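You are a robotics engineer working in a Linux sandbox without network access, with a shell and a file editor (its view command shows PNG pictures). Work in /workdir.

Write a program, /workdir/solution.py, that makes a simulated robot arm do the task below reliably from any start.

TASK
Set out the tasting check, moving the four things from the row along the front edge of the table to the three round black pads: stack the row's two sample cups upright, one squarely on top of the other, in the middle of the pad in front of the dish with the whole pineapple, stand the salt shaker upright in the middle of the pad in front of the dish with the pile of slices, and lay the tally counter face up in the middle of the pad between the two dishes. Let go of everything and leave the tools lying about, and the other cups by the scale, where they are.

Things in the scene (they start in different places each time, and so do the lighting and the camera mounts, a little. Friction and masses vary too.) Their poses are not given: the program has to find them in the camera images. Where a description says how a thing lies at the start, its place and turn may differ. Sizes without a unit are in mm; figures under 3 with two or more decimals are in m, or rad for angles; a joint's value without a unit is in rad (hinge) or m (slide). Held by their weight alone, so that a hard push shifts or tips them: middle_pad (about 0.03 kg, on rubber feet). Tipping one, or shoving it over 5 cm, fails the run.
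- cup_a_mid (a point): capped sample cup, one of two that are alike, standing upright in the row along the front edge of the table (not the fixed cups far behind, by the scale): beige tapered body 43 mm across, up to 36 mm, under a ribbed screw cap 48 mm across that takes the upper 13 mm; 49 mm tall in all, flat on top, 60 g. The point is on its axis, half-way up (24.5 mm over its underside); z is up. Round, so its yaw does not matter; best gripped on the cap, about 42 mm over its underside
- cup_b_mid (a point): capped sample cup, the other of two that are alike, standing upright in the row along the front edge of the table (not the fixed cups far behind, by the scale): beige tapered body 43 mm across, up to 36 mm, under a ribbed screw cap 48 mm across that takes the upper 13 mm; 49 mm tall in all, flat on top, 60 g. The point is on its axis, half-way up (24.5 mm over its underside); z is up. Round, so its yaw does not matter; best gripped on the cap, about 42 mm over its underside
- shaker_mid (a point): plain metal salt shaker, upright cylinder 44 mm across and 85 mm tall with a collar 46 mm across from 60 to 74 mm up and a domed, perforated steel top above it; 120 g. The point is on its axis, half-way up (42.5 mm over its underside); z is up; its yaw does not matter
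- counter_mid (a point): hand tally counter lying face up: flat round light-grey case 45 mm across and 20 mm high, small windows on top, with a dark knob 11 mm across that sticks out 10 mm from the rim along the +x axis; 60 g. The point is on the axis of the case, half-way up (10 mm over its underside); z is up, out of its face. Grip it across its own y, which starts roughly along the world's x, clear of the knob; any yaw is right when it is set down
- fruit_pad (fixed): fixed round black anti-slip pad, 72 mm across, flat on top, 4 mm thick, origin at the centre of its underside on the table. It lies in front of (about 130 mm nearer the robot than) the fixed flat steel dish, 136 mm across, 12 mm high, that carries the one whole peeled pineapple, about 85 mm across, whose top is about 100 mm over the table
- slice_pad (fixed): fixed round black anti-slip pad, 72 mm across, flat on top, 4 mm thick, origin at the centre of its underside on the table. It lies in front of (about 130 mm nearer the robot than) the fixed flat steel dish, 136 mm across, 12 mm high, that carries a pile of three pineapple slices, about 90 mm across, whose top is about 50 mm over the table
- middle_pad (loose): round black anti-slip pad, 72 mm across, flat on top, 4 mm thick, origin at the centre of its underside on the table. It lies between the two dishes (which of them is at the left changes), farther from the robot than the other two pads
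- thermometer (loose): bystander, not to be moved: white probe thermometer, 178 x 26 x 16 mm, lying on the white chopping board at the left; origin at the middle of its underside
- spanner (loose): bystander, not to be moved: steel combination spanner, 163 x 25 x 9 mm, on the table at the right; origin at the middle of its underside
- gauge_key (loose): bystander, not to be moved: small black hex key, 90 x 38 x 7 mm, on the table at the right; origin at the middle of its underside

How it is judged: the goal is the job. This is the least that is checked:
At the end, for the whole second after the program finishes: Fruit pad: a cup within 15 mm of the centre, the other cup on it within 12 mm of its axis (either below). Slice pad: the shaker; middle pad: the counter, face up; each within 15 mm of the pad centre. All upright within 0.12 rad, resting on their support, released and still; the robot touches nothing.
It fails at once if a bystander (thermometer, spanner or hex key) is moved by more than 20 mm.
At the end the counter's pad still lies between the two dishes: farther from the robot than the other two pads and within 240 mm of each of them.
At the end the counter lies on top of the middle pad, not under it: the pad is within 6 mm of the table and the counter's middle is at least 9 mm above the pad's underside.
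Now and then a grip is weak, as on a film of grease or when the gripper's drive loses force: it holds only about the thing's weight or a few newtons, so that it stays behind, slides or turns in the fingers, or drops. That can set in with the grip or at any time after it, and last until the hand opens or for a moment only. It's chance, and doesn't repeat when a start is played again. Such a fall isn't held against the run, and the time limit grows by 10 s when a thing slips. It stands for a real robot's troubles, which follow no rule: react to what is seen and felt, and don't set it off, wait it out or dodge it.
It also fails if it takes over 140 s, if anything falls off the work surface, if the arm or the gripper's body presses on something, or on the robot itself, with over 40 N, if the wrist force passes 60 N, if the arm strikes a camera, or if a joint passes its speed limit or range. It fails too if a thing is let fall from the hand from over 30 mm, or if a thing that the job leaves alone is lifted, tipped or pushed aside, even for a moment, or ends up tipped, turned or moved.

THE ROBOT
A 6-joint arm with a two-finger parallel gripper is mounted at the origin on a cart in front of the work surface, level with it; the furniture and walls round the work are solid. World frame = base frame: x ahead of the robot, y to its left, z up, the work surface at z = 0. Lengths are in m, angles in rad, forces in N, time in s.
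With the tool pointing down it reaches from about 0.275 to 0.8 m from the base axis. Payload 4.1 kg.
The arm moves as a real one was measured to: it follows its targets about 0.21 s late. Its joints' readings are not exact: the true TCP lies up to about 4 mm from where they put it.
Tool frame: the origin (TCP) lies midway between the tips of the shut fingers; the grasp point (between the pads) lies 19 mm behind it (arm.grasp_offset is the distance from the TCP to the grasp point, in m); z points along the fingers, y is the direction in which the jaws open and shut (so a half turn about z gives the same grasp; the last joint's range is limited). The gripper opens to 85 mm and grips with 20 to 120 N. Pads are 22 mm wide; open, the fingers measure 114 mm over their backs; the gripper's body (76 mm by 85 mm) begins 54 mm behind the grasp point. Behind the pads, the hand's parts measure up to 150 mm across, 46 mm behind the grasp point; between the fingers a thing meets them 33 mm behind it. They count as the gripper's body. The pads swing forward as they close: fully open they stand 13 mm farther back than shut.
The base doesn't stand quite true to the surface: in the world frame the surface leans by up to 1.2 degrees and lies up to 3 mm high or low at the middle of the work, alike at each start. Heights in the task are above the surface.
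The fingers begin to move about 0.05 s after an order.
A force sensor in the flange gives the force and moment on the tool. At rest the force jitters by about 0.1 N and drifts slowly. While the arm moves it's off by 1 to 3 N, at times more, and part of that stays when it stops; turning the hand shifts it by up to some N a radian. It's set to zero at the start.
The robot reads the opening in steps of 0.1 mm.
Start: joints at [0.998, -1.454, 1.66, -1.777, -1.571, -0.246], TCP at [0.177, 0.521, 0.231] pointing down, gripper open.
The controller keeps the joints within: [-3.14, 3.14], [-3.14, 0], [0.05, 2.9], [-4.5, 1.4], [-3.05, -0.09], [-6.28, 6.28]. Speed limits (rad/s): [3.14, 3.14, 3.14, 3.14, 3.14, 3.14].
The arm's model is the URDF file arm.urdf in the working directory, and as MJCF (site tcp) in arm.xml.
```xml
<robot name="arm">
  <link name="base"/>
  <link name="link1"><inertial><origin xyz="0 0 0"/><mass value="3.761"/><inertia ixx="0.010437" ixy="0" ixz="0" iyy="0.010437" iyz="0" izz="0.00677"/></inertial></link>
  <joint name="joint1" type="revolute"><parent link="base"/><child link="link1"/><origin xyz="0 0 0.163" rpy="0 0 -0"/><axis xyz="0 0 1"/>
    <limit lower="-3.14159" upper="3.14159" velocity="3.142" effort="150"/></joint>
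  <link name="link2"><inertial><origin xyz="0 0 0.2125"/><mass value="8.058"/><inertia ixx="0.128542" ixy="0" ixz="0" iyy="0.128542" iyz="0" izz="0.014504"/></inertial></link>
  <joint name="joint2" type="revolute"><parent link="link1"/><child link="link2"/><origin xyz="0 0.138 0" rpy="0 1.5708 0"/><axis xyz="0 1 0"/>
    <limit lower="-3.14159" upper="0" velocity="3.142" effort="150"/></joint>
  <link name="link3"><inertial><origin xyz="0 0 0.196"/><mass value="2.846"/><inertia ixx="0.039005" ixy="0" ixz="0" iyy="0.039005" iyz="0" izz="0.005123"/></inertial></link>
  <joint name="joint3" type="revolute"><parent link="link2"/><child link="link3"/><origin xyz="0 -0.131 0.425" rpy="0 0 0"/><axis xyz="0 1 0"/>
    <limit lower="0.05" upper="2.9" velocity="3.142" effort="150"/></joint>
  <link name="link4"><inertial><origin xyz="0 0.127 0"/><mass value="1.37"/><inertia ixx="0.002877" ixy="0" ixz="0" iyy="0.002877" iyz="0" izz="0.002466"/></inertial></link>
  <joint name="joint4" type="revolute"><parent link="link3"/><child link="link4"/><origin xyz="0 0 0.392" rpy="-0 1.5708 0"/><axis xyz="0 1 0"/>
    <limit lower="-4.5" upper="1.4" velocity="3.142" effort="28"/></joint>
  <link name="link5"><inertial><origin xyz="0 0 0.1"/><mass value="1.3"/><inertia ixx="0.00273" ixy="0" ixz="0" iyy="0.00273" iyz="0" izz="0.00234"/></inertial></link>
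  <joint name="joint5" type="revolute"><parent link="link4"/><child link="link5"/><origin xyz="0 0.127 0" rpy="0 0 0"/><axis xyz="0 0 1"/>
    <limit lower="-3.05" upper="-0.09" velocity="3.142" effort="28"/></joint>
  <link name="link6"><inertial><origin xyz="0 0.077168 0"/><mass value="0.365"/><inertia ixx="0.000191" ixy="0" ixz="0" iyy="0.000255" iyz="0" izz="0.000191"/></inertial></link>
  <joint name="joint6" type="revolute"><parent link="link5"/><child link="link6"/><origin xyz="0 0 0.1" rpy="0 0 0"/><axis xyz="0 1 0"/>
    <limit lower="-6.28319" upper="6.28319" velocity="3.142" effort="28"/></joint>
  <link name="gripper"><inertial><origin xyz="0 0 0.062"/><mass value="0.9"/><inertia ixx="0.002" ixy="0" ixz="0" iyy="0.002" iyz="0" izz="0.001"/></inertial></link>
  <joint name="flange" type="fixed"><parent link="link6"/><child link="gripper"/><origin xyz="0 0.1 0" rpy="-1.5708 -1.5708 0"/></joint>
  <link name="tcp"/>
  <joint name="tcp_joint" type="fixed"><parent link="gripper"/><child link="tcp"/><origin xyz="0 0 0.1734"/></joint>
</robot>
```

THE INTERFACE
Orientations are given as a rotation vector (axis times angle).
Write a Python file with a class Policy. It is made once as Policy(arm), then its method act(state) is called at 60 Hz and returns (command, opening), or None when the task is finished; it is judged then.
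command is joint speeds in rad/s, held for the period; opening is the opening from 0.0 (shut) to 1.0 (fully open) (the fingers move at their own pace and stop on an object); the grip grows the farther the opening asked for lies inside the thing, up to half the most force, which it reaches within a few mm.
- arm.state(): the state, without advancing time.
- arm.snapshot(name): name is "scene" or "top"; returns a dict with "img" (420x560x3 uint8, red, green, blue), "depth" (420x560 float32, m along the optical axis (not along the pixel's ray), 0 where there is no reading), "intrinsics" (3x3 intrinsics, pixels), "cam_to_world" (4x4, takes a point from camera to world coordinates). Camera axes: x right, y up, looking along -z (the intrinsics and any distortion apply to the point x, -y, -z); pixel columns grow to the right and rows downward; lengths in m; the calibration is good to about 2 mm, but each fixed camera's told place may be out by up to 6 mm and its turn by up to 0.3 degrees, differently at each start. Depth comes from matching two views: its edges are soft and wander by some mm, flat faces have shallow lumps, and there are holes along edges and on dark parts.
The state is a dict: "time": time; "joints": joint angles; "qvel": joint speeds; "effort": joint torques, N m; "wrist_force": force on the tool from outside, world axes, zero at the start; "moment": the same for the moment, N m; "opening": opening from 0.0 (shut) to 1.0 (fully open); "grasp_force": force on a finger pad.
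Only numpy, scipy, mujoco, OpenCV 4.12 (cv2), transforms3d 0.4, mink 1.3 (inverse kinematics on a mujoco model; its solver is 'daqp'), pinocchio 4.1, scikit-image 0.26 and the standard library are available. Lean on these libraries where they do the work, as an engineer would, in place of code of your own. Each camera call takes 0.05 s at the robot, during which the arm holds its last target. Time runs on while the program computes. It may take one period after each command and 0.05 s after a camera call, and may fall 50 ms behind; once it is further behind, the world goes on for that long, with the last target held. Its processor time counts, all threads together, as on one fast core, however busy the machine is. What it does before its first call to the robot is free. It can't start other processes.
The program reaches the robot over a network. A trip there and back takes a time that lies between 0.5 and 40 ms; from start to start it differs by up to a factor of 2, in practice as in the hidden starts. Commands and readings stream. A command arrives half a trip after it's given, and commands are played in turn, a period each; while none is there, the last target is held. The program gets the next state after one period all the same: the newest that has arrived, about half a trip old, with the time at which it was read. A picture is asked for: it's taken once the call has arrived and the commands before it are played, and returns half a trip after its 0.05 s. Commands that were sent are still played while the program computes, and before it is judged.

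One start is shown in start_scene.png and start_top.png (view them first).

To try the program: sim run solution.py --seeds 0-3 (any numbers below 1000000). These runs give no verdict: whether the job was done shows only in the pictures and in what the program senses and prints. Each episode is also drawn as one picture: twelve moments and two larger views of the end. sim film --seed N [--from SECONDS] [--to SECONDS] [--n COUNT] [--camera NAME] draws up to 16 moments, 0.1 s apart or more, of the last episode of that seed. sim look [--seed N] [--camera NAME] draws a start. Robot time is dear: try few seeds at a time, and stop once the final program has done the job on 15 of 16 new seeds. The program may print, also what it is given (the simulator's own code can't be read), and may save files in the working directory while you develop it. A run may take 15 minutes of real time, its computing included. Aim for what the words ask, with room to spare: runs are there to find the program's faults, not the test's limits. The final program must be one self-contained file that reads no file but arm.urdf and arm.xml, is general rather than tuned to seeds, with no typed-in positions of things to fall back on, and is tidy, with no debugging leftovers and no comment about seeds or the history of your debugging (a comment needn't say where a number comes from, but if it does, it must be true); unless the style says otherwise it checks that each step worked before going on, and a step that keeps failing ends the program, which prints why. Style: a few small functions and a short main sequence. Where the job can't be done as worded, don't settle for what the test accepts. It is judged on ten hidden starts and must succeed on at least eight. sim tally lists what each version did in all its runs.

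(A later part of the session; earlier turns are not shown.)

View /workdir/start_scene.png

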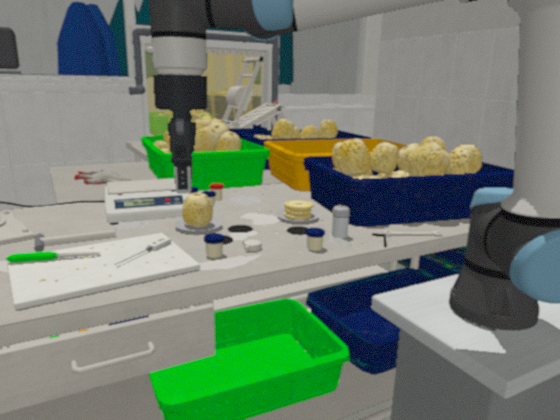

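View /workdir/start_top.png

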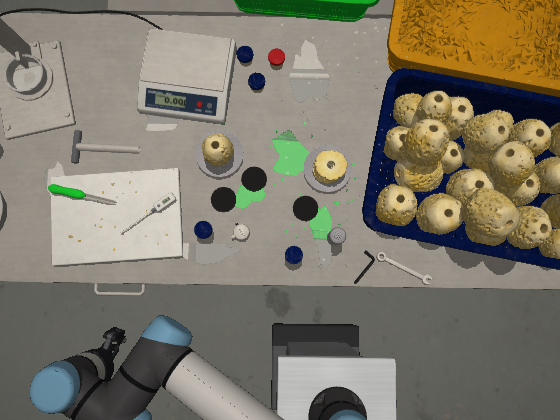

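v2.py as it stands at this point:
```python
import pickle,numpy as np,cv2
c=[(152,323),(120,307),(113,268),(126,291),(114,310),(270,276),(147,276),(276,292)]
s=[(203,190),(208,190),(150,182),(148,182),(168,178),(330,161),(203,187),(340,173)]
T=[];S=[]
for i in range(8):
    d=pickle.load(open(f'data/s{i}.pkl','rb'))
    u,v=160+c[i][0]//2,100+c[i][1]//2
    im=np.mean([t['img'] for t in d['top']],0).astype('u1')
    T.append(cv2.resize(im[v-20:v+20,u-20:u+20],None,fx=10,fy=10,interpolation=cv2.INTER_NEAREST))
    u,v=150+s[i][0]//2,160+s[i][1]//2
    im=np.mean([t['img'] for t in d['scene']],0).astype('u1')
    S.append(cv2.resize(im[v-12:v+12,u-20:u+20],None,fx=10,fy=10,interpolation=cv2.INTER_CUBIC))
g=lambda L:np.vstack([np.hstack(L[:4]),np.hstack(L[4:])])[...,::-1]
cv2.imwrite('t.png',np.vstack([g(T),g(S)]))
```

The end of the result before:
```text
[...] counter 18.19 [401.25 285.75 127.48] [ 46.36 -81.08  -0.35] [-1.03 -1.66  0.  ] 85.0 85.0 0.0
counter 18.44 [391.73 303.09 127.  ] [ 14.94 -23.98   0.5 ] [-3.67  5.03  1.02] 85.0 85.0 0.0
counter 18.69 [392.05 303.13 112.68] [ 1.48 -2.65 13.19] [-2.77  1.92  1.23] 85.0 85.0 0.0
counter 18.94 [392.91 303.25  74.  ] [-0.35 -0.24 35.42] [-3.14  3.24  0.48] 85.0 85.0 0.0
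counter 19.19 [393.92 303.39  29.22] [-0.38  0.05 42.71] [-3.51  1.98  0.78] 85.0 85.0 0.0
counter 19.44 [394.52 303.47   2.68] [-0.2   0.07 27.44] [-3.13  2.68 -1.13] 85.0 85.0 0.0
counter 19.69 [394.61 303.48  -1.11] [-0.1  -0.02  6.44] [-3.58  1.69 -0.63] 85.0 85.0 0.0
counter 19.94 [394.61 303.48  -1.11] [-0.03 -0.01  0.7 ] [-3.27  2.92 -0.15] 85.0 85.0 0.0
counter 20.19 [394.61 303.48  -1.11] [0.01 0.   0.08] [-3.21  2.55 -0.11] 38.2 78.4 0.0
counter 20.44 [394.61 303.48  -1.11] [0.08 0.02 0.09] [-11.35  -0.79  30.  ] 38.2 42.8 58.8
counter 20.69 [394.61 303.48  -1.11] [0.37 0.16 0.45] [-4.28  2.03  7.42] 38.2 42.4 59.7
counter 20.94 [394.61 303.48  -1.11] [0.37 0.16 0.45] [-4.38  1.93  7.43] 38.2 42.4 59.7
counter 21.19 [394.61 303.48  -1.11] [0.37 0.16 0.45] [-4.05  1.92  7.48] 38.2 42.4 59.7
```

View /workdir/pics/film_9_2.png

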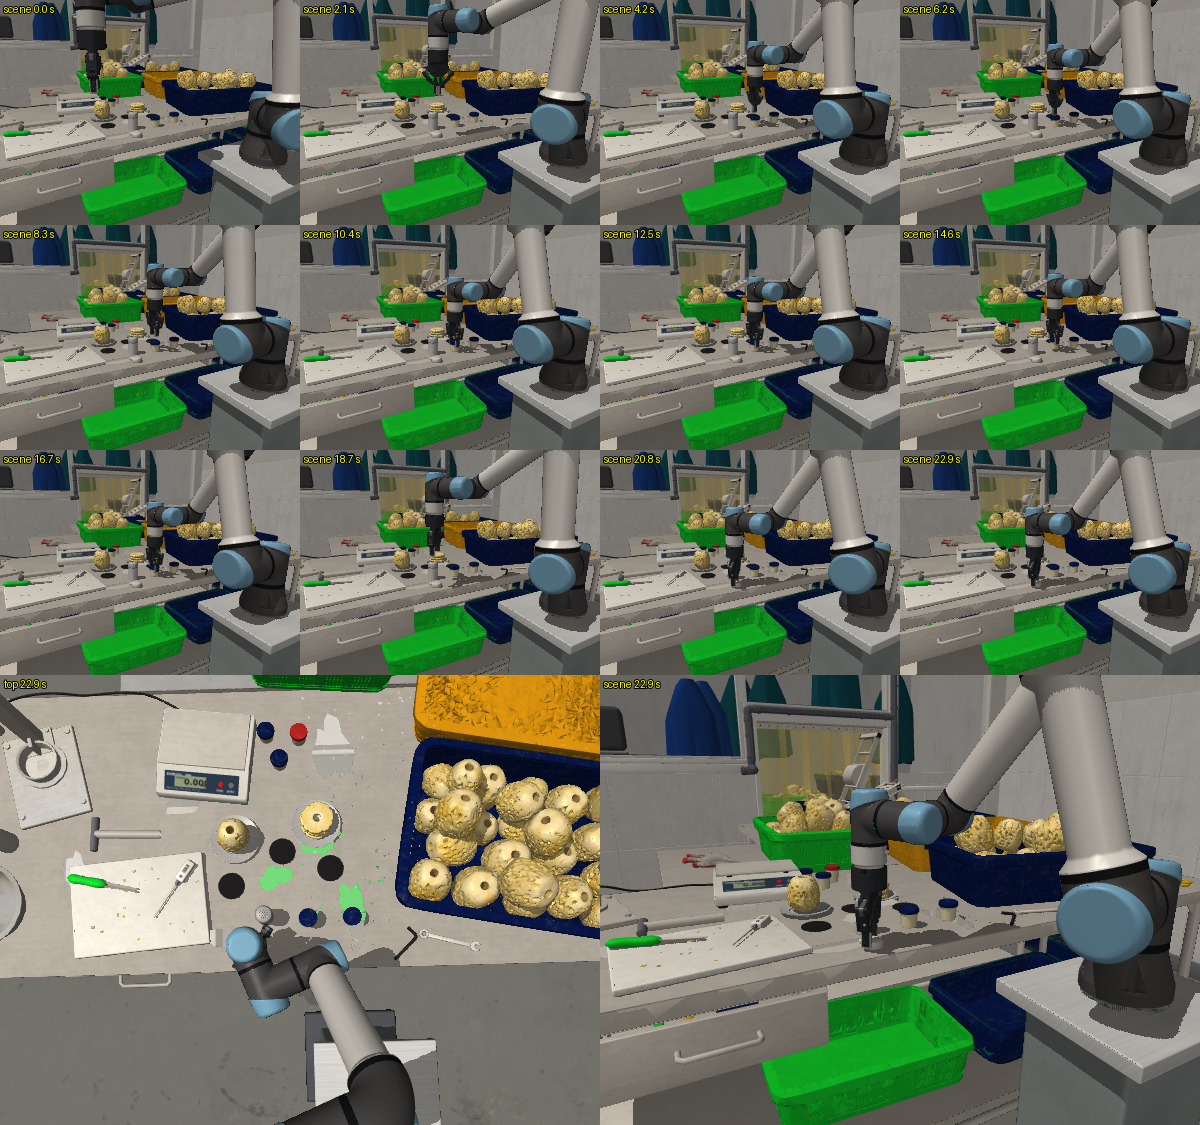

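```bash
cd /workdir; cat > solution.py <<'E'
"""Set out the tasting check: cups, salt shaker and tally counter onto their pads.

The arm parks, looks through the top camera, moves one thing that is not yet in its place,
and looks again, until a look shows everything in place. Positions are in the table frame
(z = height over the surface), in metres; a yaw is the direction in which the jaws open.
"""
from collections import Counter, namedtuple

import cv2
import mink
import mujoco
import numpy as np
from scipy import ndimage
from scipy.spatial import cKDTree
from scipy.spatial.transform import Rotation
from skimage.feature import peak_local_max

# rim: height of the round edge seen from above; grip: height of the TCP over the underside.
Kind = namedtuple("Kind", "name radius height rim grip")
CUP = Kind("cup", 0.024, 0.049, 0.049, 0.023)
SHAKER = Kind("shaker", 0.023, 0.085, 0.074, 0.046)
COUNTER = Kind("counter", 0.0225, 0.020, 0.020, 0.0035)
PAD = Kind("pad", 0.036, 0.004, 0.004, None)
DISH_BEHIND_PAD = np.array([0.13, 0.0])

Thing = namedtuple("Thing", "kind xy base")  # base: height of its underside
Job = namedtuple("Job", "thing goal pick_yaw place_yaw carry_z room")

DT = 1 / 60
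STROKE = 0.085
JAW_GAP = 0.011  # between each open jaw and the thing
TRAVEL_Z = 0.15  # of the empty hand
CARRY_GAP = 0.032  # under a carried thing: more than it can slide in the fingers
IN_PLACE = 0.006
MAX_TRIES = 4
YAWS = np.radians(np.arange(-90, 90, 5))
CELL = 0.002
GRID = np.stack(np.meshgrid(np.arange(0.26, 0.84, CELL), np.arange(-0.3, 0.6, CELL),
                            indexing="ij"), axis=-1)  # the table within reach


class StepFailed(Exception):
    """A step did not work; the message says why."""


def distance(a, b):
    return np.linalg.norm(np.subtract(a, b), axis=-1)


def heading(angle):
    return np.stack([np.cos(angle), np.sin(angle)], axis=-1)


def pointing_down(yaw):
    return Rotation.from_euler("xz", [np.pi, yaw + np.pi / 2])


# ---------------------------------------------------------------- seeing

def point_cloud(shots):
    """World points over the grid, from the mean depth of several pictures."""
    depths = np.array([shot["depth"] for shot in shots])
    readings = (depths > 0).sum(axis=0)
    v, u = np.nonzero(readings)
    depth = depths.sum(axis=0)[v, u] / readings[v, u]
    k, pose = shots[0]["intrinsics"], shots[0]["cam_to_world"]
    rays = np.c_[(u - k[0, 2]) / k[0, 0], (k[1, 2] - v) / k[1, 1], -np.ones(len(u))]
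    points = (rays * depth[:, None]) @ pose[:3, :3].T + pose[:3, 3]
    low, high = [*GRID[0, 0] - 0.01, -1.0], [*GRID[-1, -1] + 0.01, 0.3]
    return points[np.all((points > low) & (points < high), axis=1)]


def fit_table(points):
    """The transform from the table frame to the world."""
    terms, plane = np.c_[points[:, :2], np.ones(len(points))], np.zeros(3)
    for band in (0.03, 0.012, 0.006, 0.004, 0.004, 0.004):
        near = abs(terms @ plane - points[:, 2]) < band
        plane = np.linalg.lstsq(terms[near], points[near, 2], rcond=None)[0]
    table = np.eye(4)
    table[:3, :3] = Rotation.align_vectors([[*-plane[:2], 1]], [[0, 0, 1]])[0].as_matrix()
    table[2, 3] = plane[2]
    return table


class View:
    """One look from the top camera, as height and colour maps over GRID."""

    def __init__(self, shots, table):
        self.image = np.mean([shot["img"] for shot in shots], axis=0, dtype=np.float32)
        self.intrinsics = shots[0]["intrinsics"]
        self.to_camera = np.linalg.inv(shots[0]["cam_to_world"]) @ table
        points = (point_cloud(shots) - table[:3, 3]) @ table[:3, :3]
        nearest = cKDTree(points[:, :2]).query(GRID)[1]
        self.height = height = ndimage.median_filter(points[nearest, 2], 3)
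        rgb = self.colour(GRID, height)
        red, green, blue = np.moveaxis(rgb, 2, 0)
        light = rgb.mean(axis=2)
        dark = light < 0.5 * np.median(light[abs(height) < 0.004])
        navy = (blue > red + 15) & (blue > 1.3 * green)
        yellow = red > 1.35 * blue
        self.masks = {
            PAD: dark & ~navy & (abs(height) < 0.012),
            CUP: navy & (height > 0.03),
            SHAKER: ~navy & ~yellow & (height > 0.06),
            COUNTER: ~dark & (height > 0.011) & (height < 0.034),
        }

    def colour(self, xy, z):
        """The picture's colours at a 2-D array of table points."""
        points = np.dstack([xy, np.broadcast_to(z, xy.shape[:2])])
        points = points @ self.to_camera[:3, :3].T + self.to_camera[:3, 3]
        k = self.intrinsics
        pixels = points[..., :2] / points[..., 2:] * [-k[0, 0], k[1, 1]] + k[:2, 2]
        return cv2.remap(self.image, pixels.astype(np.float32), None, cv2.INTER_LINEAR)

    def heights(self, xy, inner, outer):
        away = distance(GRID, xy)
        return self.height[(away >= inner) & (away < outer)]

    def fit_rim(self, xy, radius, z):
        """Centre a circle on the colour edge, which is truer than the depth edge."""
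        ring = heading(np.linspace(0, 2 * np.pi, 48, endpoint=False))
        for step, reach in ((0.001, 10), (0.00025, 4)):
            centres = xy + step * np.mgrid[-reach:reach + 1, -reach:reach + 1].reshape(2, -1).T
            inside, outside = (self.colour(centres[:, None] + ring * (radius + side), z)
                               for side in (-0.0015, 0.0015))
            xy = centres[np.sqrt(distance(inside, outside)).mean(axis=1).argmax()]
        return xy

    def find(self, kind):
        """All upright things of a kind: discs of its colour and height that stand free."""
        inset = CELL * ndimage.distance_transform_edt(ndimage.binary_closing(self.masks[kind]))
        supports = np.array([0, PAD.height] + [PAD.height + CUP.height] * (kind is CUP))
        things = []
        for i, j in peak_local_max(inset, int(kind.radius / CELL), 0.6 * kind.radius):
            xy = GRID[i, j]
            base = np.median(self.heights(xy, 0, 0.012)) - kind.height
            around = np.median(self.heights(xy, kind.radius + 0.012, kind.radius + 0.02))
            if around < 0.009 and abs(supports - base).min() < 0.008:
                base = supports[abs(supports - base).argmin()]
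                things.append(Thing(kind, self.fit_rim(xy, kind.radius, base + kind.rim), base))
        return things

    def knob_direction(self, counter):
        """The counter's knob shows light, with a dark stud a quarter turn clockwise of it."""
        angles = np.radians(np.arange(0, 360, 5))
        radii = counter.kind.radius + np.array([0.003, 0.004, 0.005])
        ring = counter.xy + radii[:, None, None] * heading(angles)
        light = self.colour(ring, counter.base + 0.012).mean(axis=(0, 2))
        light -= ndimage.median_filter(light, 13, mode="wrap")
        score = light - np.roll(light, len(angles) // 4)
        return angles[ndimage.uniform_filter1d(score, 3, mode="wrap").argmax()]

    def obstacles(self, *ignored):
        """Places and heights of all that stands on the table, but for some things."""
        keep = self.height > 0.009
        for thing in ignored:
            keep &= distance(GRID, thing.xy) > thing.kind.radius + 0.015
        return GRID[keep], self.height[keep]


def find_pads(view):
    """The pad centre for each kind of thing."""
    pads = sorted((pad.xy for pad in view.find(PAD)), key=lambda xy: xy[1])
    if len(pads) != 3:
        raise StepFailed(f"saw {len(pads)} pads instead of 3")
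    right, middle, left = pads
    slices, fruit = sorted((right, left), key=lambda xy: np.percentile(
        view.heights(xy + DISH_BEHIND_PAD, 0, 0.06), 90))
    return {CUP: fruit, SHAKER: slices, COUNTER: middle}


# ---------------------------------------------------------------- planning

def hand_room(obstacles, thing, yaws, gap=JAW_GAP):
    """For each yaw, the sideways room left by the open hand round a thing."""
    places, heights = obstacles
    near = distance(places, thing.xy) < 0.12
    places, heights = places[near] - thing.xy, heights[near] - thing.base - thing.kind.grip
    along, across = abs(places @ heading(yaws).T), abs(places @ heading(yaws + np.pi / 2).T)
    room = np.full(len(yaws), 0.025)
    fingers = (thing.kind.radius + gap + 0.015, 0.014, -0.008)
    links, body = (0.075, 0.02, 0.035), (0.043, 0.038, 0.065)
    for half_length, half_width, underside in (fingers, links, body):
        outside = np.maximum(along - half_length, across - half_width)[heights > underside]
        room = np.minimum(room, outside.min(axis=0, initial=np.inf))
    return room


def best_yaw(obstacles, thing, yaws, preferred):
    room = hand_room(obstacles, thing, yaws)
    best = (room - 0.003 * abs(yaws - preferred)).argmax()
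    return yaws[best], room[best]


def carry_height(obstacles, thing, goal):
    """The lowest TCP height at which thing and hand clear all on the straight way."""
    places, heights = obstacles
    away = cKDTree(np.linspace(thing.xy, goal.xy, 60)).query(places)[0]
    under_thing = max(heights[away < thing.kind.radius + 0.012].max(initial=0),
                      thing.base, goal.base)
    return max(under_thing + CARRY_GAP + thing.kind.grip,
               heights[away < 0.06].max(initial=0) + 0.012,
               heights[away < 0.09].max(initial=0) - 0.025)


def plan_job(view, thing, goal):
    obstacles = view.obstacles(thing)
    yaws, preferred = YAWS, 0.0
    if thing.kind is COUNTER:
        preferred = view.knob_direction(thing) % np.pi - np.pi / 2
        yaws = preferred + np.radians(np.arange(-35, 36, 5))
    pick_yaw, pick_room = best_yaw(obstacles, thing, yaws, preferred)
    place_yaw, place_room = best_yaw(obstacles, goal, YAWS, pick_yaw)
    return Job(thing, goal, pick_yaw, place_yaw, carry_height(obstacles, thing, goal),
               min(pick_room, place_room))


def find_moves(view, pads):
    """(thing, goal) for each thing that is out of place and whose turn has come."""
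    cups = sorted(view.find(CUP), key=lambda cup: distance(cup.xy, pads[CUP]))
    stacked = len(cups) == 1 and cups[0].base > CUP.height
    if len(cups) != 2 and not stacked:
        raise StepFailed(f"saw {len(cups)} upright cups instead of 2")
    moves = [(cups[0], Thing(CUP, pads[CUP], PAD.height + stacked * CUP.height))]
    if not stacked and distance(cups[0].xy, pads[CUP]) < IN_PLACE:
        moves = [(cups[1], Thing(CUP, cups[0].xy, PAD.height + CUP.height))]
    for kind in (COUNTER, SHAKER):
        things = view.find(kind)
        if len(things) != 1:
            raise StepFailed(f"saw {len(things)} upright {kind.name}s instead of 1")
        moves.append((things[0], Thing(kind, pads[kind], PAD.height)))
    return [(thing, goal) for thing, goal in moves if distance(thing.xy, goal.xy) >= IN_PLACE]


def urgency(job):
    """Jobs with room for the hand come first, then those that can be carried low."""
    return min(job.room, 0.012), job.goal.base + job.thing.kind.grip - job.carry_z


# ---------------------------------------------------------------- moving

class Robot:
    """Motions are generators that yield one (joint speeds, opening) command a period."""

    def __init__(self, arm):
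        self.arm = arm
        self.target = mink.Configuration(mujoco.MjModel.from_xml_path("arm.xml"))
        self.task = mink.FrameTask("tcp", "site", position_cost=1.0, orientation_cost=1.0)
        self.limits = [mink.ConfigurationLimit(self.target.model), mink.VelocityLimit(
            self.target.model, {f"joint{i}": 2.6 for i in range(1, 7)})]
        self.state = arm.state()
        self.target.update(self.state["joints"])
        self.table = fit_table(point_cloud(self.pictures()))
        self.offset = np.zeros(3)  # from a point as the camera sees it to where the arm finds it
        self.position, self.rotation = self.parking = self.tcp(self.target.q)
        self.jaws = STROKE
        self.held = None

    def pictures(self):
        return [self.arm.snapshot("top") for _ in range(4)]

    def tcp(self, joints):
        pose = mink.Configuration(self.target.model, joints).get_transform_frame_to_world(
            "tcp", "site").as_matrix()
        pose = np.linalg.inv(self.table) @ pose
        return pose[:3, 3] - self.offset, Rotation.from_matrix(pose[:3, :3])

    def width(self):
        return self.state["opening"] * STROKE

    def step(self, position, rotation):
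        if self.held and self.width() < 2 * self.held.radius - 0.006:
            raise StepFailed(f"the {self.held.name} slipped out of the fingers")
        self.position, self.rotation = position, rotation
        pose = np.eye(4)
        pose[:3, :3], pose[:3, 3] = rotation.as_matrix(), position + self.offset
        self.task.set_target(mink.SE3.from_matrix(self.table @ pose))
        speeds = mink.solve_ik(self.target, [self.task], DT, "daqp", 1e-8, limits=self.limits)
        self.target.integrate_inplace(speeds, DT)
        return speeds, self.jaws / STROKE

    def wait(self, seconds):
        for _ in range(round(seconds / DT)):
            yield self.step(self.position, self.rotation)

    def settle(self):
        """Wait for the arm to catch up with its target."""
        for _ in range(90):
            if abs(self.state["joints"] - self.target.q).max() < 0.002:
                return
            yield self.step(self.position, self.rotation)
        raise StepFailed("the arm did not reach its target")

    def move(self, position, rotation=None, speed=0.28):
        """A straight, minimum-jerk move at a mean speed."""
        start, first = self.position, self.rotation
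        turn = np.zeros(3) if rotation is None else (rotation * first.inv()).as_rotvec()
        seconds = max(distance(position, start) / speed, np.linalg.norm(turn) / 1.1, 0.45)
        for t in np.linspace(0, 1, round(seconds / DT) + 1)[1:]:
            share = t ** 3 * (10 - 15 * t + 6 * t * t)
            yield self.step(start + share * (position - start),
                            Rotation.from_rotvec(share * turn) * first)

    def move_z(self, z, speed=0.15):
        yield from self.move(np.r_[self.position[:2], z], speed=speed)

    def feel_down(self, *legs):
        """Go down (to height, at speed) legs; stop at a touch and return its height, or None."""
        yield from self.settle()
        forces = [self.state["wrist_force"][2]]
        for z, speed in legs:
            while self.position[2] > z:
                yield self.step(self.position - [0, 0, speed * DT], self.rotation)
                forces.append(self.state["wrist_force"][2])
                if forces[-1] > np.median(forces[-60:]) + 3.5:
                    touch = self.tcp(self.state["joints"])[0][2]
                    yield self.step(np.r_[self.position[:2], touch + 0.0003], self.rotation)
                    return touch
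        return None

    def open(self, width):
        self.held, self.jaws = None, min(width, STROKE)
        yield from self.wait(0.15 + abs(self.jaws - self.width()) / 0.14)

    def squeeze(self, kind):
        """Close gently on a thing and check that it has the right width."""
        while self.jaws > 2 * kind.radius - 0.009:
            self.jaws -= 0.04 * DT
            yield from self.wait(DT)
        yield from self.wait(0.15)
        if abs(self.width() - 2 * kind.radius + 0.001) > 0.004:
            raise StepFailed(f"closed to {1000 * self.width():.0f} mm on the {kind.name}")

    def grip(self, thing, yaw, gap=JAW_GAP):
        kind = thing.kind
        self.jaws = min(2 * (kind.radius + gap), STROKE)
        yield from self.move(np.r_[thing.xy, max(self.position[2] - 0.1, TRAVEL_Z)],
                             pointing_down(yaw))
        yield from self.move_z(thing.base + kind.height)
        if (yield from self.feel_down((thing.base + kind.grip, 0.025))) is not None:
            raise StepFailed(f"the fingers met something on the way down to the {kind.name}")
        yield from self.settle()
        yield from self.squeeze(kind)

    def carry(self, job):
        self.held = kind = job.thing.kind
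        yield from self.move_z(job.carry_z, speed=0.08)
        yield from self.move(np.r_[job.goal.xy, job.carry_z], pointing_down(job.place_yaw), 0.13)
        z = job.goal.base + kind.grip
        if job.carry_z > z + CARRY_GAP + 0.005:
            yield from self.move_z(z + CARRY_GAP, speed=0.08)
        if (yield from self.feel_down((z + 0.003, 0.016), (z - 0.008, 0.006))) is None:
            raise StepFailed(f"felt nothing under the {kind.name}")
        yield from self.wait(0.3)

    def withdraw(self):
        """Let go and rise clear."""
        yield from self.open(max(self.jaws, self.width() + 2 * JAW_GAP))
        yield from self.move_z(TRAVEL_Z)

    def look(self):
        yield from self.move(*self.parking, speed=0.33)
        yield from self.wait(0.15)
        return View(self.pictures(), self.table)


# ---------------------------------------------------------------- the task

def calibrate(robot, view):
    """Tie the camera to the arm: touch a cup's top, centre it in the jaws both ways, look."""
    options = []
    for cup in view.find(CUP):
        room = hand_room(view.obstacles(cup), cup, YAWS, gap=STROKE / 2 - CUP.radius)
        both_ways = np.minimum(*np.split(room, 2))
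        options.append((both_ways.max(), YAWS[both_ways.argmax()], cup))
    _, yaw, cup = max(options, key=lambda option: option[0])

    robot.jaws = 0.0
    top = cup.base + CUP.height
    yield from robot.move(np.r_[cup.xy, TRAVEL_Z], pointing_down(yaw + np.pi / 2))
    yield from robot.move_z(top + 0.014)
    touch = yield from robot.feel_down((top - 0.016, 0.009))
    if touch is None:
        raise StepFailed("did not feel the top of the cup")
    robot.offset[2] += touch - top
    robot.position = robot.position - [0, 0, touch - top]
    yield from robot.move_z(top + 0.02)
    for jaw_yaw in (yaw + np.pi / 2, yaw):
        yield from robot.grip(cup, jaw_yaw, gap=STROKE)
        yield from robot.withdraw()

    view = yield from robot.look()
    shifts = [cup.xy - seen.xy for seen in view.find(CUP) if distance(cup.xy, seen.xy) < 0.025]
    if not shifts:
        raise StepFailed("the cup is no longer where the fingers left it")
    robot.offset[:2] += shifts[0]
    robot.position = robot.position - [*shifts[0], 0]
    return view


def set_out(robot):
    view = View(robot.pictures(), robot.table)
    pads = find_pads(view)
    find_moves(view, pads)
    view = yield from calibrate(robot, view)
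    tries = Counter()
    while moves := find_moves(view, pads):
        job = max((plan_job(view, *move) for move in moves), key=urgency)
        name = job.thing.kind.name
        tries[name, job.goal.base] += 1
        if tries[name, job.goal.base] > MAX_TRIES:
            raise StepFailed(f"the {name} is still out of place after {MAX_TRIES} tries")
        if job.room < -0.005:
            raise StepFailed(f"no room for the hand to move the {name}")
        try:
            yield from robot.grip(job.thing, job.pick_yaw)
            yield from robot.carry(job)
        except StepFailed as failure:
            print(f"{robot.state['time']:.1f} s: {failure}")
        yield from robot.withdraw()
        view = yield from robot.look()
        pads[COUNTER] = view.fit_rim(pads[COUNTER], PAD.radius, PAD.rim)
    print("Done: everything was seen in its place.")


class Policy:
    def __init__(self, arm):
        self.robot = Robot(arm)
        self.commands = set_out(self.robot)

    def act(self, state):
        self.robot.state = state
        try:
            return next(self.commands, None)
        except StepFailed as failure:
            print(f"Stopped: {failure}.")
            return None
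E
cat > off.py <<'E'
import pickle,time,numpy as np
from solution import *
np.set_printoptions(precision=4,suppress=True)
L=[]
for i in range(8):
    d=pickle.load(open(f'data/s{i}.pkl','rb'));t=time.time()
    T=fit_table(point_cloud(d['top']));v=View(d['top'],T);pads=find_pads(v);mv=find_moves(v,pads)
    print(i,{k.name:p for k,p in pads.items()})
    for m in mv:
        j=plan_job(v,*m);print('  ',j.thing.kind.name,j.thing.xy,j.thing.base,np.degrees([j.pick_yaw,j.place_yaw]),'%.3f %.3f'%(j.carry_z-j.thing.kind.grip,j.room), np.degrees(v.knob_direction(j.thing)) if j.thing.kind is COUNTER else '')
    print('  t',time.time()-t, v.height[GRID[...,1]<-.05].max())
    im=np.zeros((420*0+1,1))
    img=cv2.resize(v.image.astype('u1'),None,fx=4,fy=4,interpolation=cv2.INTER_CUBIC)
    for k in (PAD,CUP,SHAKER,COUNTER):
        for th in v.find(k):
            p=np.c_[th.xy+k.radius*heading(np.linspace(0,6.28,16)),np.full(16,th.base+k.rim)]@v.to_camera[:3,:3].T+v.to_camera[:3,3];K=v.intrinsics
            for u in (p[:,:2]/p[:,2:]*[-K[0,0],K[1,1]]+K[:2,2]+.5)*4-.5: cv2.circle(img,tuple(int(round(x)) for x in u),1,(255,0,0),-1)
    L.append(img[600:1100,740:1500,::-1])
cv2.imwrite('t.png',np.vstack([np.hstack(L[i:i+2]) for i in range(0,8,2)]))
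E
python off.py
```

View /workdir/t.png

```text
Traceback (most recent call last):
  File "/workdir/off.py", line 7, in <module>
    T=fit_table(point_cloud(d['top']));v=View(d['top'],T);pads=find_pads(v);mv=find_moves(v,pads)
                                                                               ~~~~~~~~~~^^^^^^^^
  File "/workdir/solution.py", line 231, in find_moves
    raise StepFailed(f"saw {len(things)} upright {kind.name}s instead of 1")
solution.StepFailed: saw 2 upright counters instead of 1
```

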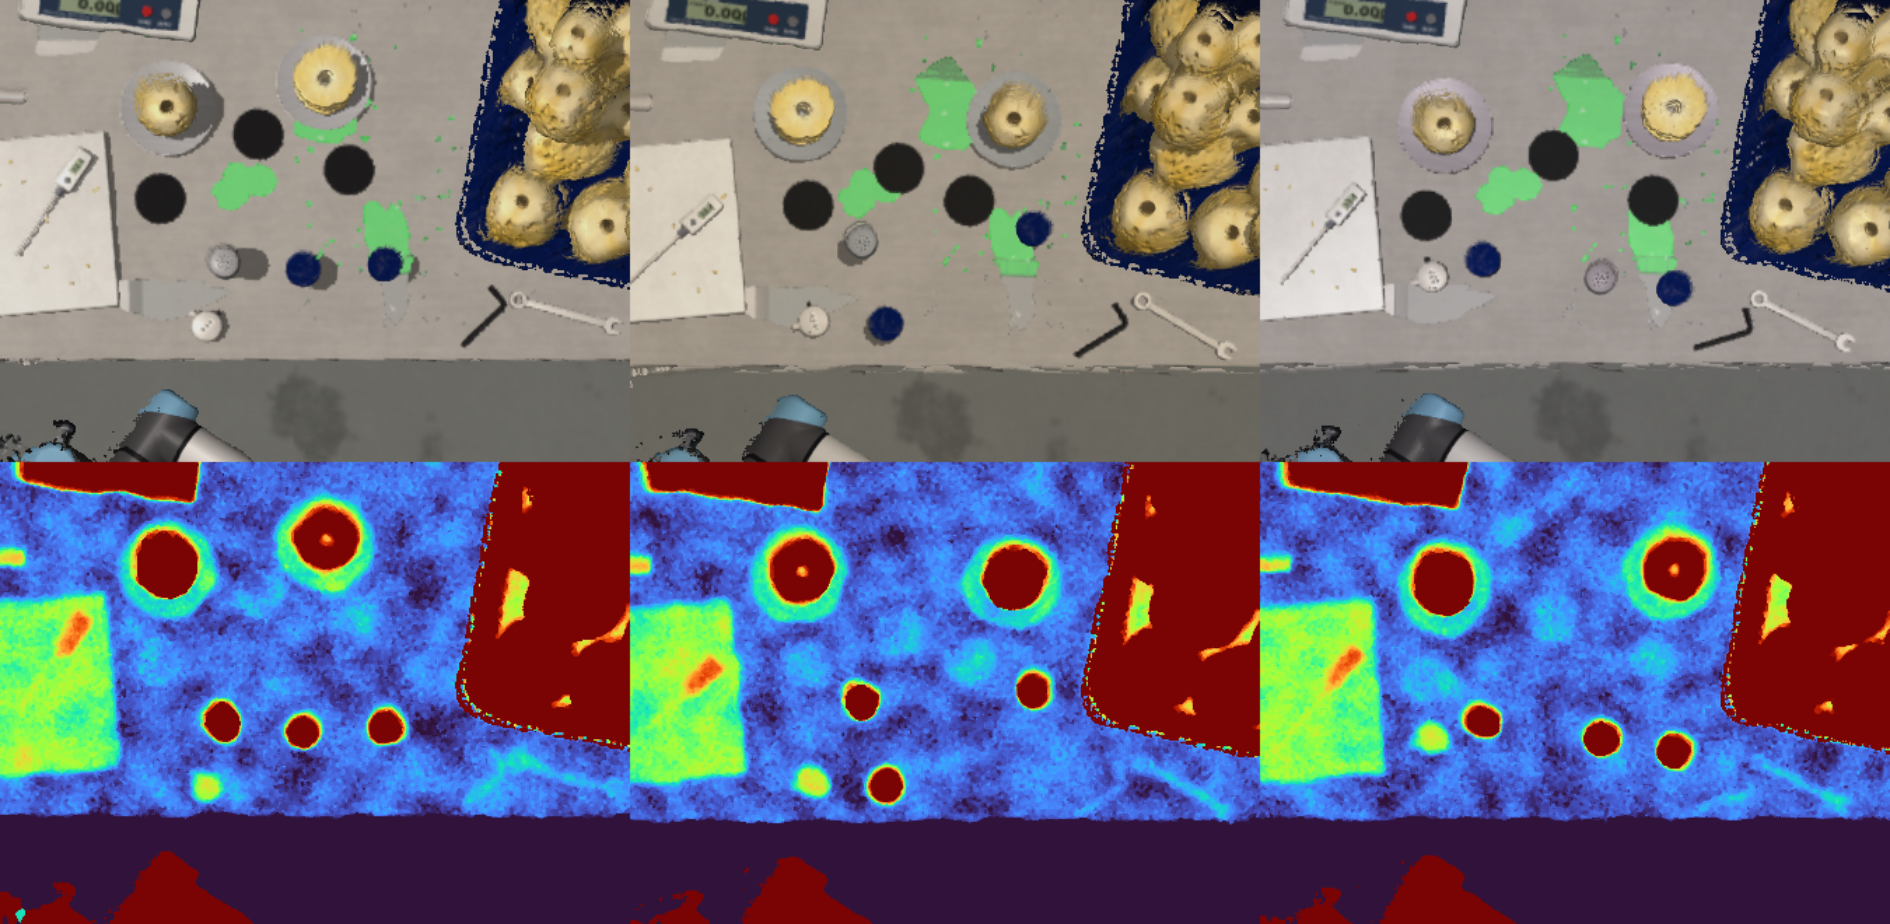

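```bash
cd /workdir; cat > off2.py <<'E'
import pickle,time,numpy as np,sys,glob
from solution import *
np.set_printoptions(precision=1,suppress=True)
for i in range(8):
    d=pickle.load(open(f'data/s{i}.pkl','rb'))
    T=fit_table(point_cloud(d['top']));v=View(d['top'],T)
    for k in (PAD,CUP,SHAKER,COUNTER):
        for th in v.find(k):
            if k is COUNTER: print(i,k.name,th.xy*1e3,np.percentile(v.heights(th.xy,0,.012),50)*1e3,np.percentile(v.heights(th.xy,k.radius+.012,k.radius+.02),[50,70,80,90])*1e3)
        print(k.name,len(v.find(k)),end=' ')
    print()
E
python off2.py
```

```text
pad 3 cup 2 shaker 1 0 counter [394.8 303.5] 17.28718850482969 [-0.7  0.6  2.   3.7]
0 counter [694.8 118.8] 13.65337504616975 [ 8.2 19.6 42.  44.2]
counter 2 
pad 3 cup 2 shaker 1 1 counter [397.8 337. ] 17.83332497735047 [-1.1  0.2  0.8  1.6]
counter 1 
pad 3 cup 2 shaker 1 2 counter [462.8 349. ] 17.182998627463032 [-0.1  1.1  1.4  2. ]
2 counter [436. 439.] 12.35286873772296 [ 0.3 11.2 12.4 13.3]
counter 2 
pad 3 cup 2 shaker 1 3 counter [453.3 341.5] 19.138486222896375 [-0.3  0.7  1.3  2.3]
counter 1 
pad 3 cup 2 shaker 1 4 counter [439.3 341.8] 20.077125568467363 [0.6 2.  2.6 3. ]
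counter 1 
pad 3 cup 2 shaker 1 5 counter [446.8 122. ] 19.058494604335838 [-0.5  1.4  2.2  3.4]
5 counter [638.3 458.8] 13.602189406624445 [ 3.1 10.2 11.2 12.4]
counter 2 
pad 3 cup 2 shaker 1 6 counter [462.3 302.8] 20.27389806399217 [0.4 1.4 1.8 2.6]
counter 1 
pad 3 cup 2 shaker 1 7 counter [427.8 103.5] 18.331295712782907 [-1.3 -0.4  0.3  1. ]
counter 1
```

```bash
cd /workdir; python - <<'E'
s=open('solution.py').read()
a=s.index("        rgb = self.colour(GRID, height)"); b=s.index("    def colour(self")
s=s[:a]+'''        rgb = self.colour(GRID, height)
        red, green, blue = np.moveaxis(rgb, 2, 0)
        navy = (blue > red + 15) & (blue > 1.25 * green)
        self.light = rgb.mean(axis=2)
        self.masks = {CUP: navy & (height > 0.03),
                      SHAKER: ~navy & (height > 0.06),
                      COUNTER: (height > 0.011) & (height < 0.034)}

'''+s[b:]
a=s.index("            base = np.median(self.heights(xy, 0, 0.012))"); b=s.index("        return things\n")
s=s[:a]+'''            top = np.median(self.heights(xy, 0, 0.012))
            base = supports[abs(supports + kind.height - top).argmin()]
            around = self.heights(xy, kind.radius + 0.012, kind.radius + 0.02)
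            free = np.median(around) < 0.009 and np.percentile(around, 75) < top - 0.45 * kind.height
            if free and abs(base + kind.height - top) < 0.008:
                things.append(Thing(kind, self.fit_rim(xy, kind.radius, base + kind.rim), base))
'''+s[b:]
a=s.index("    pads = sorted((pad.xy"); b=s.index("    slices, fruit =")
s=s[:a]+'''    away = CELL * np.hypot(*np.mgrid[-22:23, -22:23])
    disc, ring = away < PAD.radius, (away >= PAD.radius) & (away < PAD.radius + 0.008)
    contrast = cv2.filter2D(np.log(view.light + 10), -1, ring / ring.sum() - disc / disc.sum())
    flat = ndimage.maximum_filter(abs(view.height), 21) < 0.015
    peaks = peak_local_max(contrast * flat, 20, threshold_abs=0.35, num_peaks=3)
    if len(peaks) < 3:
        raise StepFailed(f"saw {len(peaks)} pads instead of 3")
    right, middle, left = sorted((view.fit_rim(GRID[i, j], PAD.radius, PAD.rim) for i, j in peaks),
                                 key=lambda xy: xy[1])
'''+s[b:]
open('solution.py','w').write(s)
E
sed -i 's/for k in (PAD,CUP,SHAKER,COUNTER):/for k in (PAD,CUP,SHAKER,COUNTER):/; s/for th in v.find(k):/for th in (v.find(k) if k is not PAD else [Thing(PAD,p,0) for p in pads.values()]):/' off.py
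cat >> off.py <<'E'
for i in range(8):
    d=pickle.load(open(f'data/s{i}.pkl','rb'));T=fit_table(point_cloud(d['top']));view=View(d['top'],T)
    away = CELL * np.hypot(*np.mgrid[-22:23, -22:23])
    disc, ring = away < PAD.radius, (away >= PAD.radius) & (away < PAD.radius + 0.008)
    contrast = cv2.filter2D(np.log(view.light + 10), -1, ring / ring.sum() - disc / disc.sum())
    flat = ndimage.maximum_filter(abs(view.height), 21) < 0.015
    print([round(float(contrast[i,j]),2) for i,j in peak_local_max(contrast * flat, 20, num_peaks=5)])
E
python off.py
```

View /workdir/t.png

```text
0 {'cup': array([0.5748, 0.3695]), 'shaker': array([0.6158, 0.1   ]), 'counter': array([0.666 , 0.2295])}
   cup [0.471  0.1663] 0.0 [ 0. 35.] 0.117 0.025 
   counter [0.3948 0.3035] 0.0 [-75.  10.] 0.117 0.021 50.0
   shaker [0.48   0.2743] 0.0 [0. 0.] 0.049 0.025 
  t 0.6029829978942871 0.23352436105260593
1 {'cup': array([0.5718, 0.1143]), 'shaker': array([0.565, 0.344]), 'counter': array([0.618 , 0.2148])}
   cup [0.5285 0.027 ] 0.0 [ 0. 10.] 0.099 0.025 
   counter [0.3978 0.337 ] 0.0 [ 15. -20.] 0.119 0.005 105.00000000000001
   shaker [0.514  0.2665] 0.0 [0. 0.] 0.036 0.025 
  t 0.5507473945617676 0.23156406893566042
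2 {'cup': array([0.5505, 0.3613]), 'shaker': array([0.5723, 0.0373]), 'counter': array([0.6363, 0.1798])}
   cup [0.485  0.2785] 0.0 [ 0. 30.] 0.036 0.025 
   counter [0.4628 0.349 ] 0.0 [20. 65.] 0.084 0.003 110.0
   shaker [0.4575 0.115 ] 0.0 [0. 0.] 0.042 0.025 
  t 0.6219429969787598 0.23334217294743978
3 {'cup': array([0.5643, 0.023 ]), 'shaker': array([0.5765, 0.3133]), 'counter': array([0.6323, 0.1655])}
   cup [0.4548 0.136 ] 0.0 [  0. -35.] 0.096 0.021 
   counter [0.4533 0.3415] 0.0 [-10. -10.] 0.080 0.025 80.0
   shaker [0.449 0.025] 0.0 [0. 0.] 0.082 0.025 
  t 0.5700974464416504 0.23056125195441263
4 {'cup': array([0.5655, 0.3108]), 'shaker': array([0.6018, 0.0943]), 'counter': array([0.6325, 0.2275])}
   cup [0.3993 0.235 ] 0.0 [  0. -30.] 0.036 0.025 
   counter [0.4393 0.3418] 0.0 [-5. 15.] 0.054 0.016 85.0
   shaker [0.4765 0.1508] 0.0 [0. 0.] 0.043 0.025 
  t 0.5667064189910889 0.2339624799374836
5 {'cup': array([0.619 , 0.1135]), 'shaker': array([0.5483, 0.3635]), 'counter': array([0.6553, 0.2118])}
   cup [0.4775 0.038 ] 0.0 [  0. -35.] 0.036 0.025 
   counter [0.4468 0.122 ] 0.0 [-15.  15.] 0.059 0.025 75.0
   shaker [0.439  0.3445] 0.0 [-40. -40.] 0.073 0.022 
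  t 0.6089942455291748 0.23250273275113284
6 {'cup': array([0.602 , 0.0718]), 'shaker': array([0.5735, 0.348 ]), 'counter': array([0.6503, 0.2418])}
   cup [0.4728 0.0423] 0.0 [  0. -25.] 0.042 0.025 
   counter [0.4623 0.3028] 0.0 [-20. -20.] 0.042 0.009 70.0
   shaker [0.4248 0.1405] 0.0 [0. 0.] 0.036 0.025 
  t 0.5498354434967041 0.23292793360906988
7 {'cup': array([0.5583, 0.3203]), 'shaker': array([0.5733, 0.0688]), 'counter': array([0.6855, 0.2045])}
   cup [0.384  0.2965] 0.0 [-30. -50.] 0.117 0.025 
   counter [0.4278 0.1035] 0.0 [-10.   0.] 0.082 0.015 115.0
   shaker [0.4475 0.3325] 0.0 [-30. -30.] 0.082 0.025 
  t 0.5896074771881104 0.23295067128596417
[1.33, 1.32, 1.32, 0.24, 0.18]
[1.24, 1.24, 1.22, 0.19, 0.09]
[1.21, 1.2, 1.19, 0.18, 0.09]
[1.2, 1.2, 1.18, 0.18, 0.1]
[1.39, 1.34, 1.32, 0.2, 0.12]
[0.85, 0.84, 0.83, 0.14, 0.08]
[1.4, 1.38, 1.34, 0.2, 0.12]
[1.35, 1.34, 1.34, 0.22, 0.08]
```

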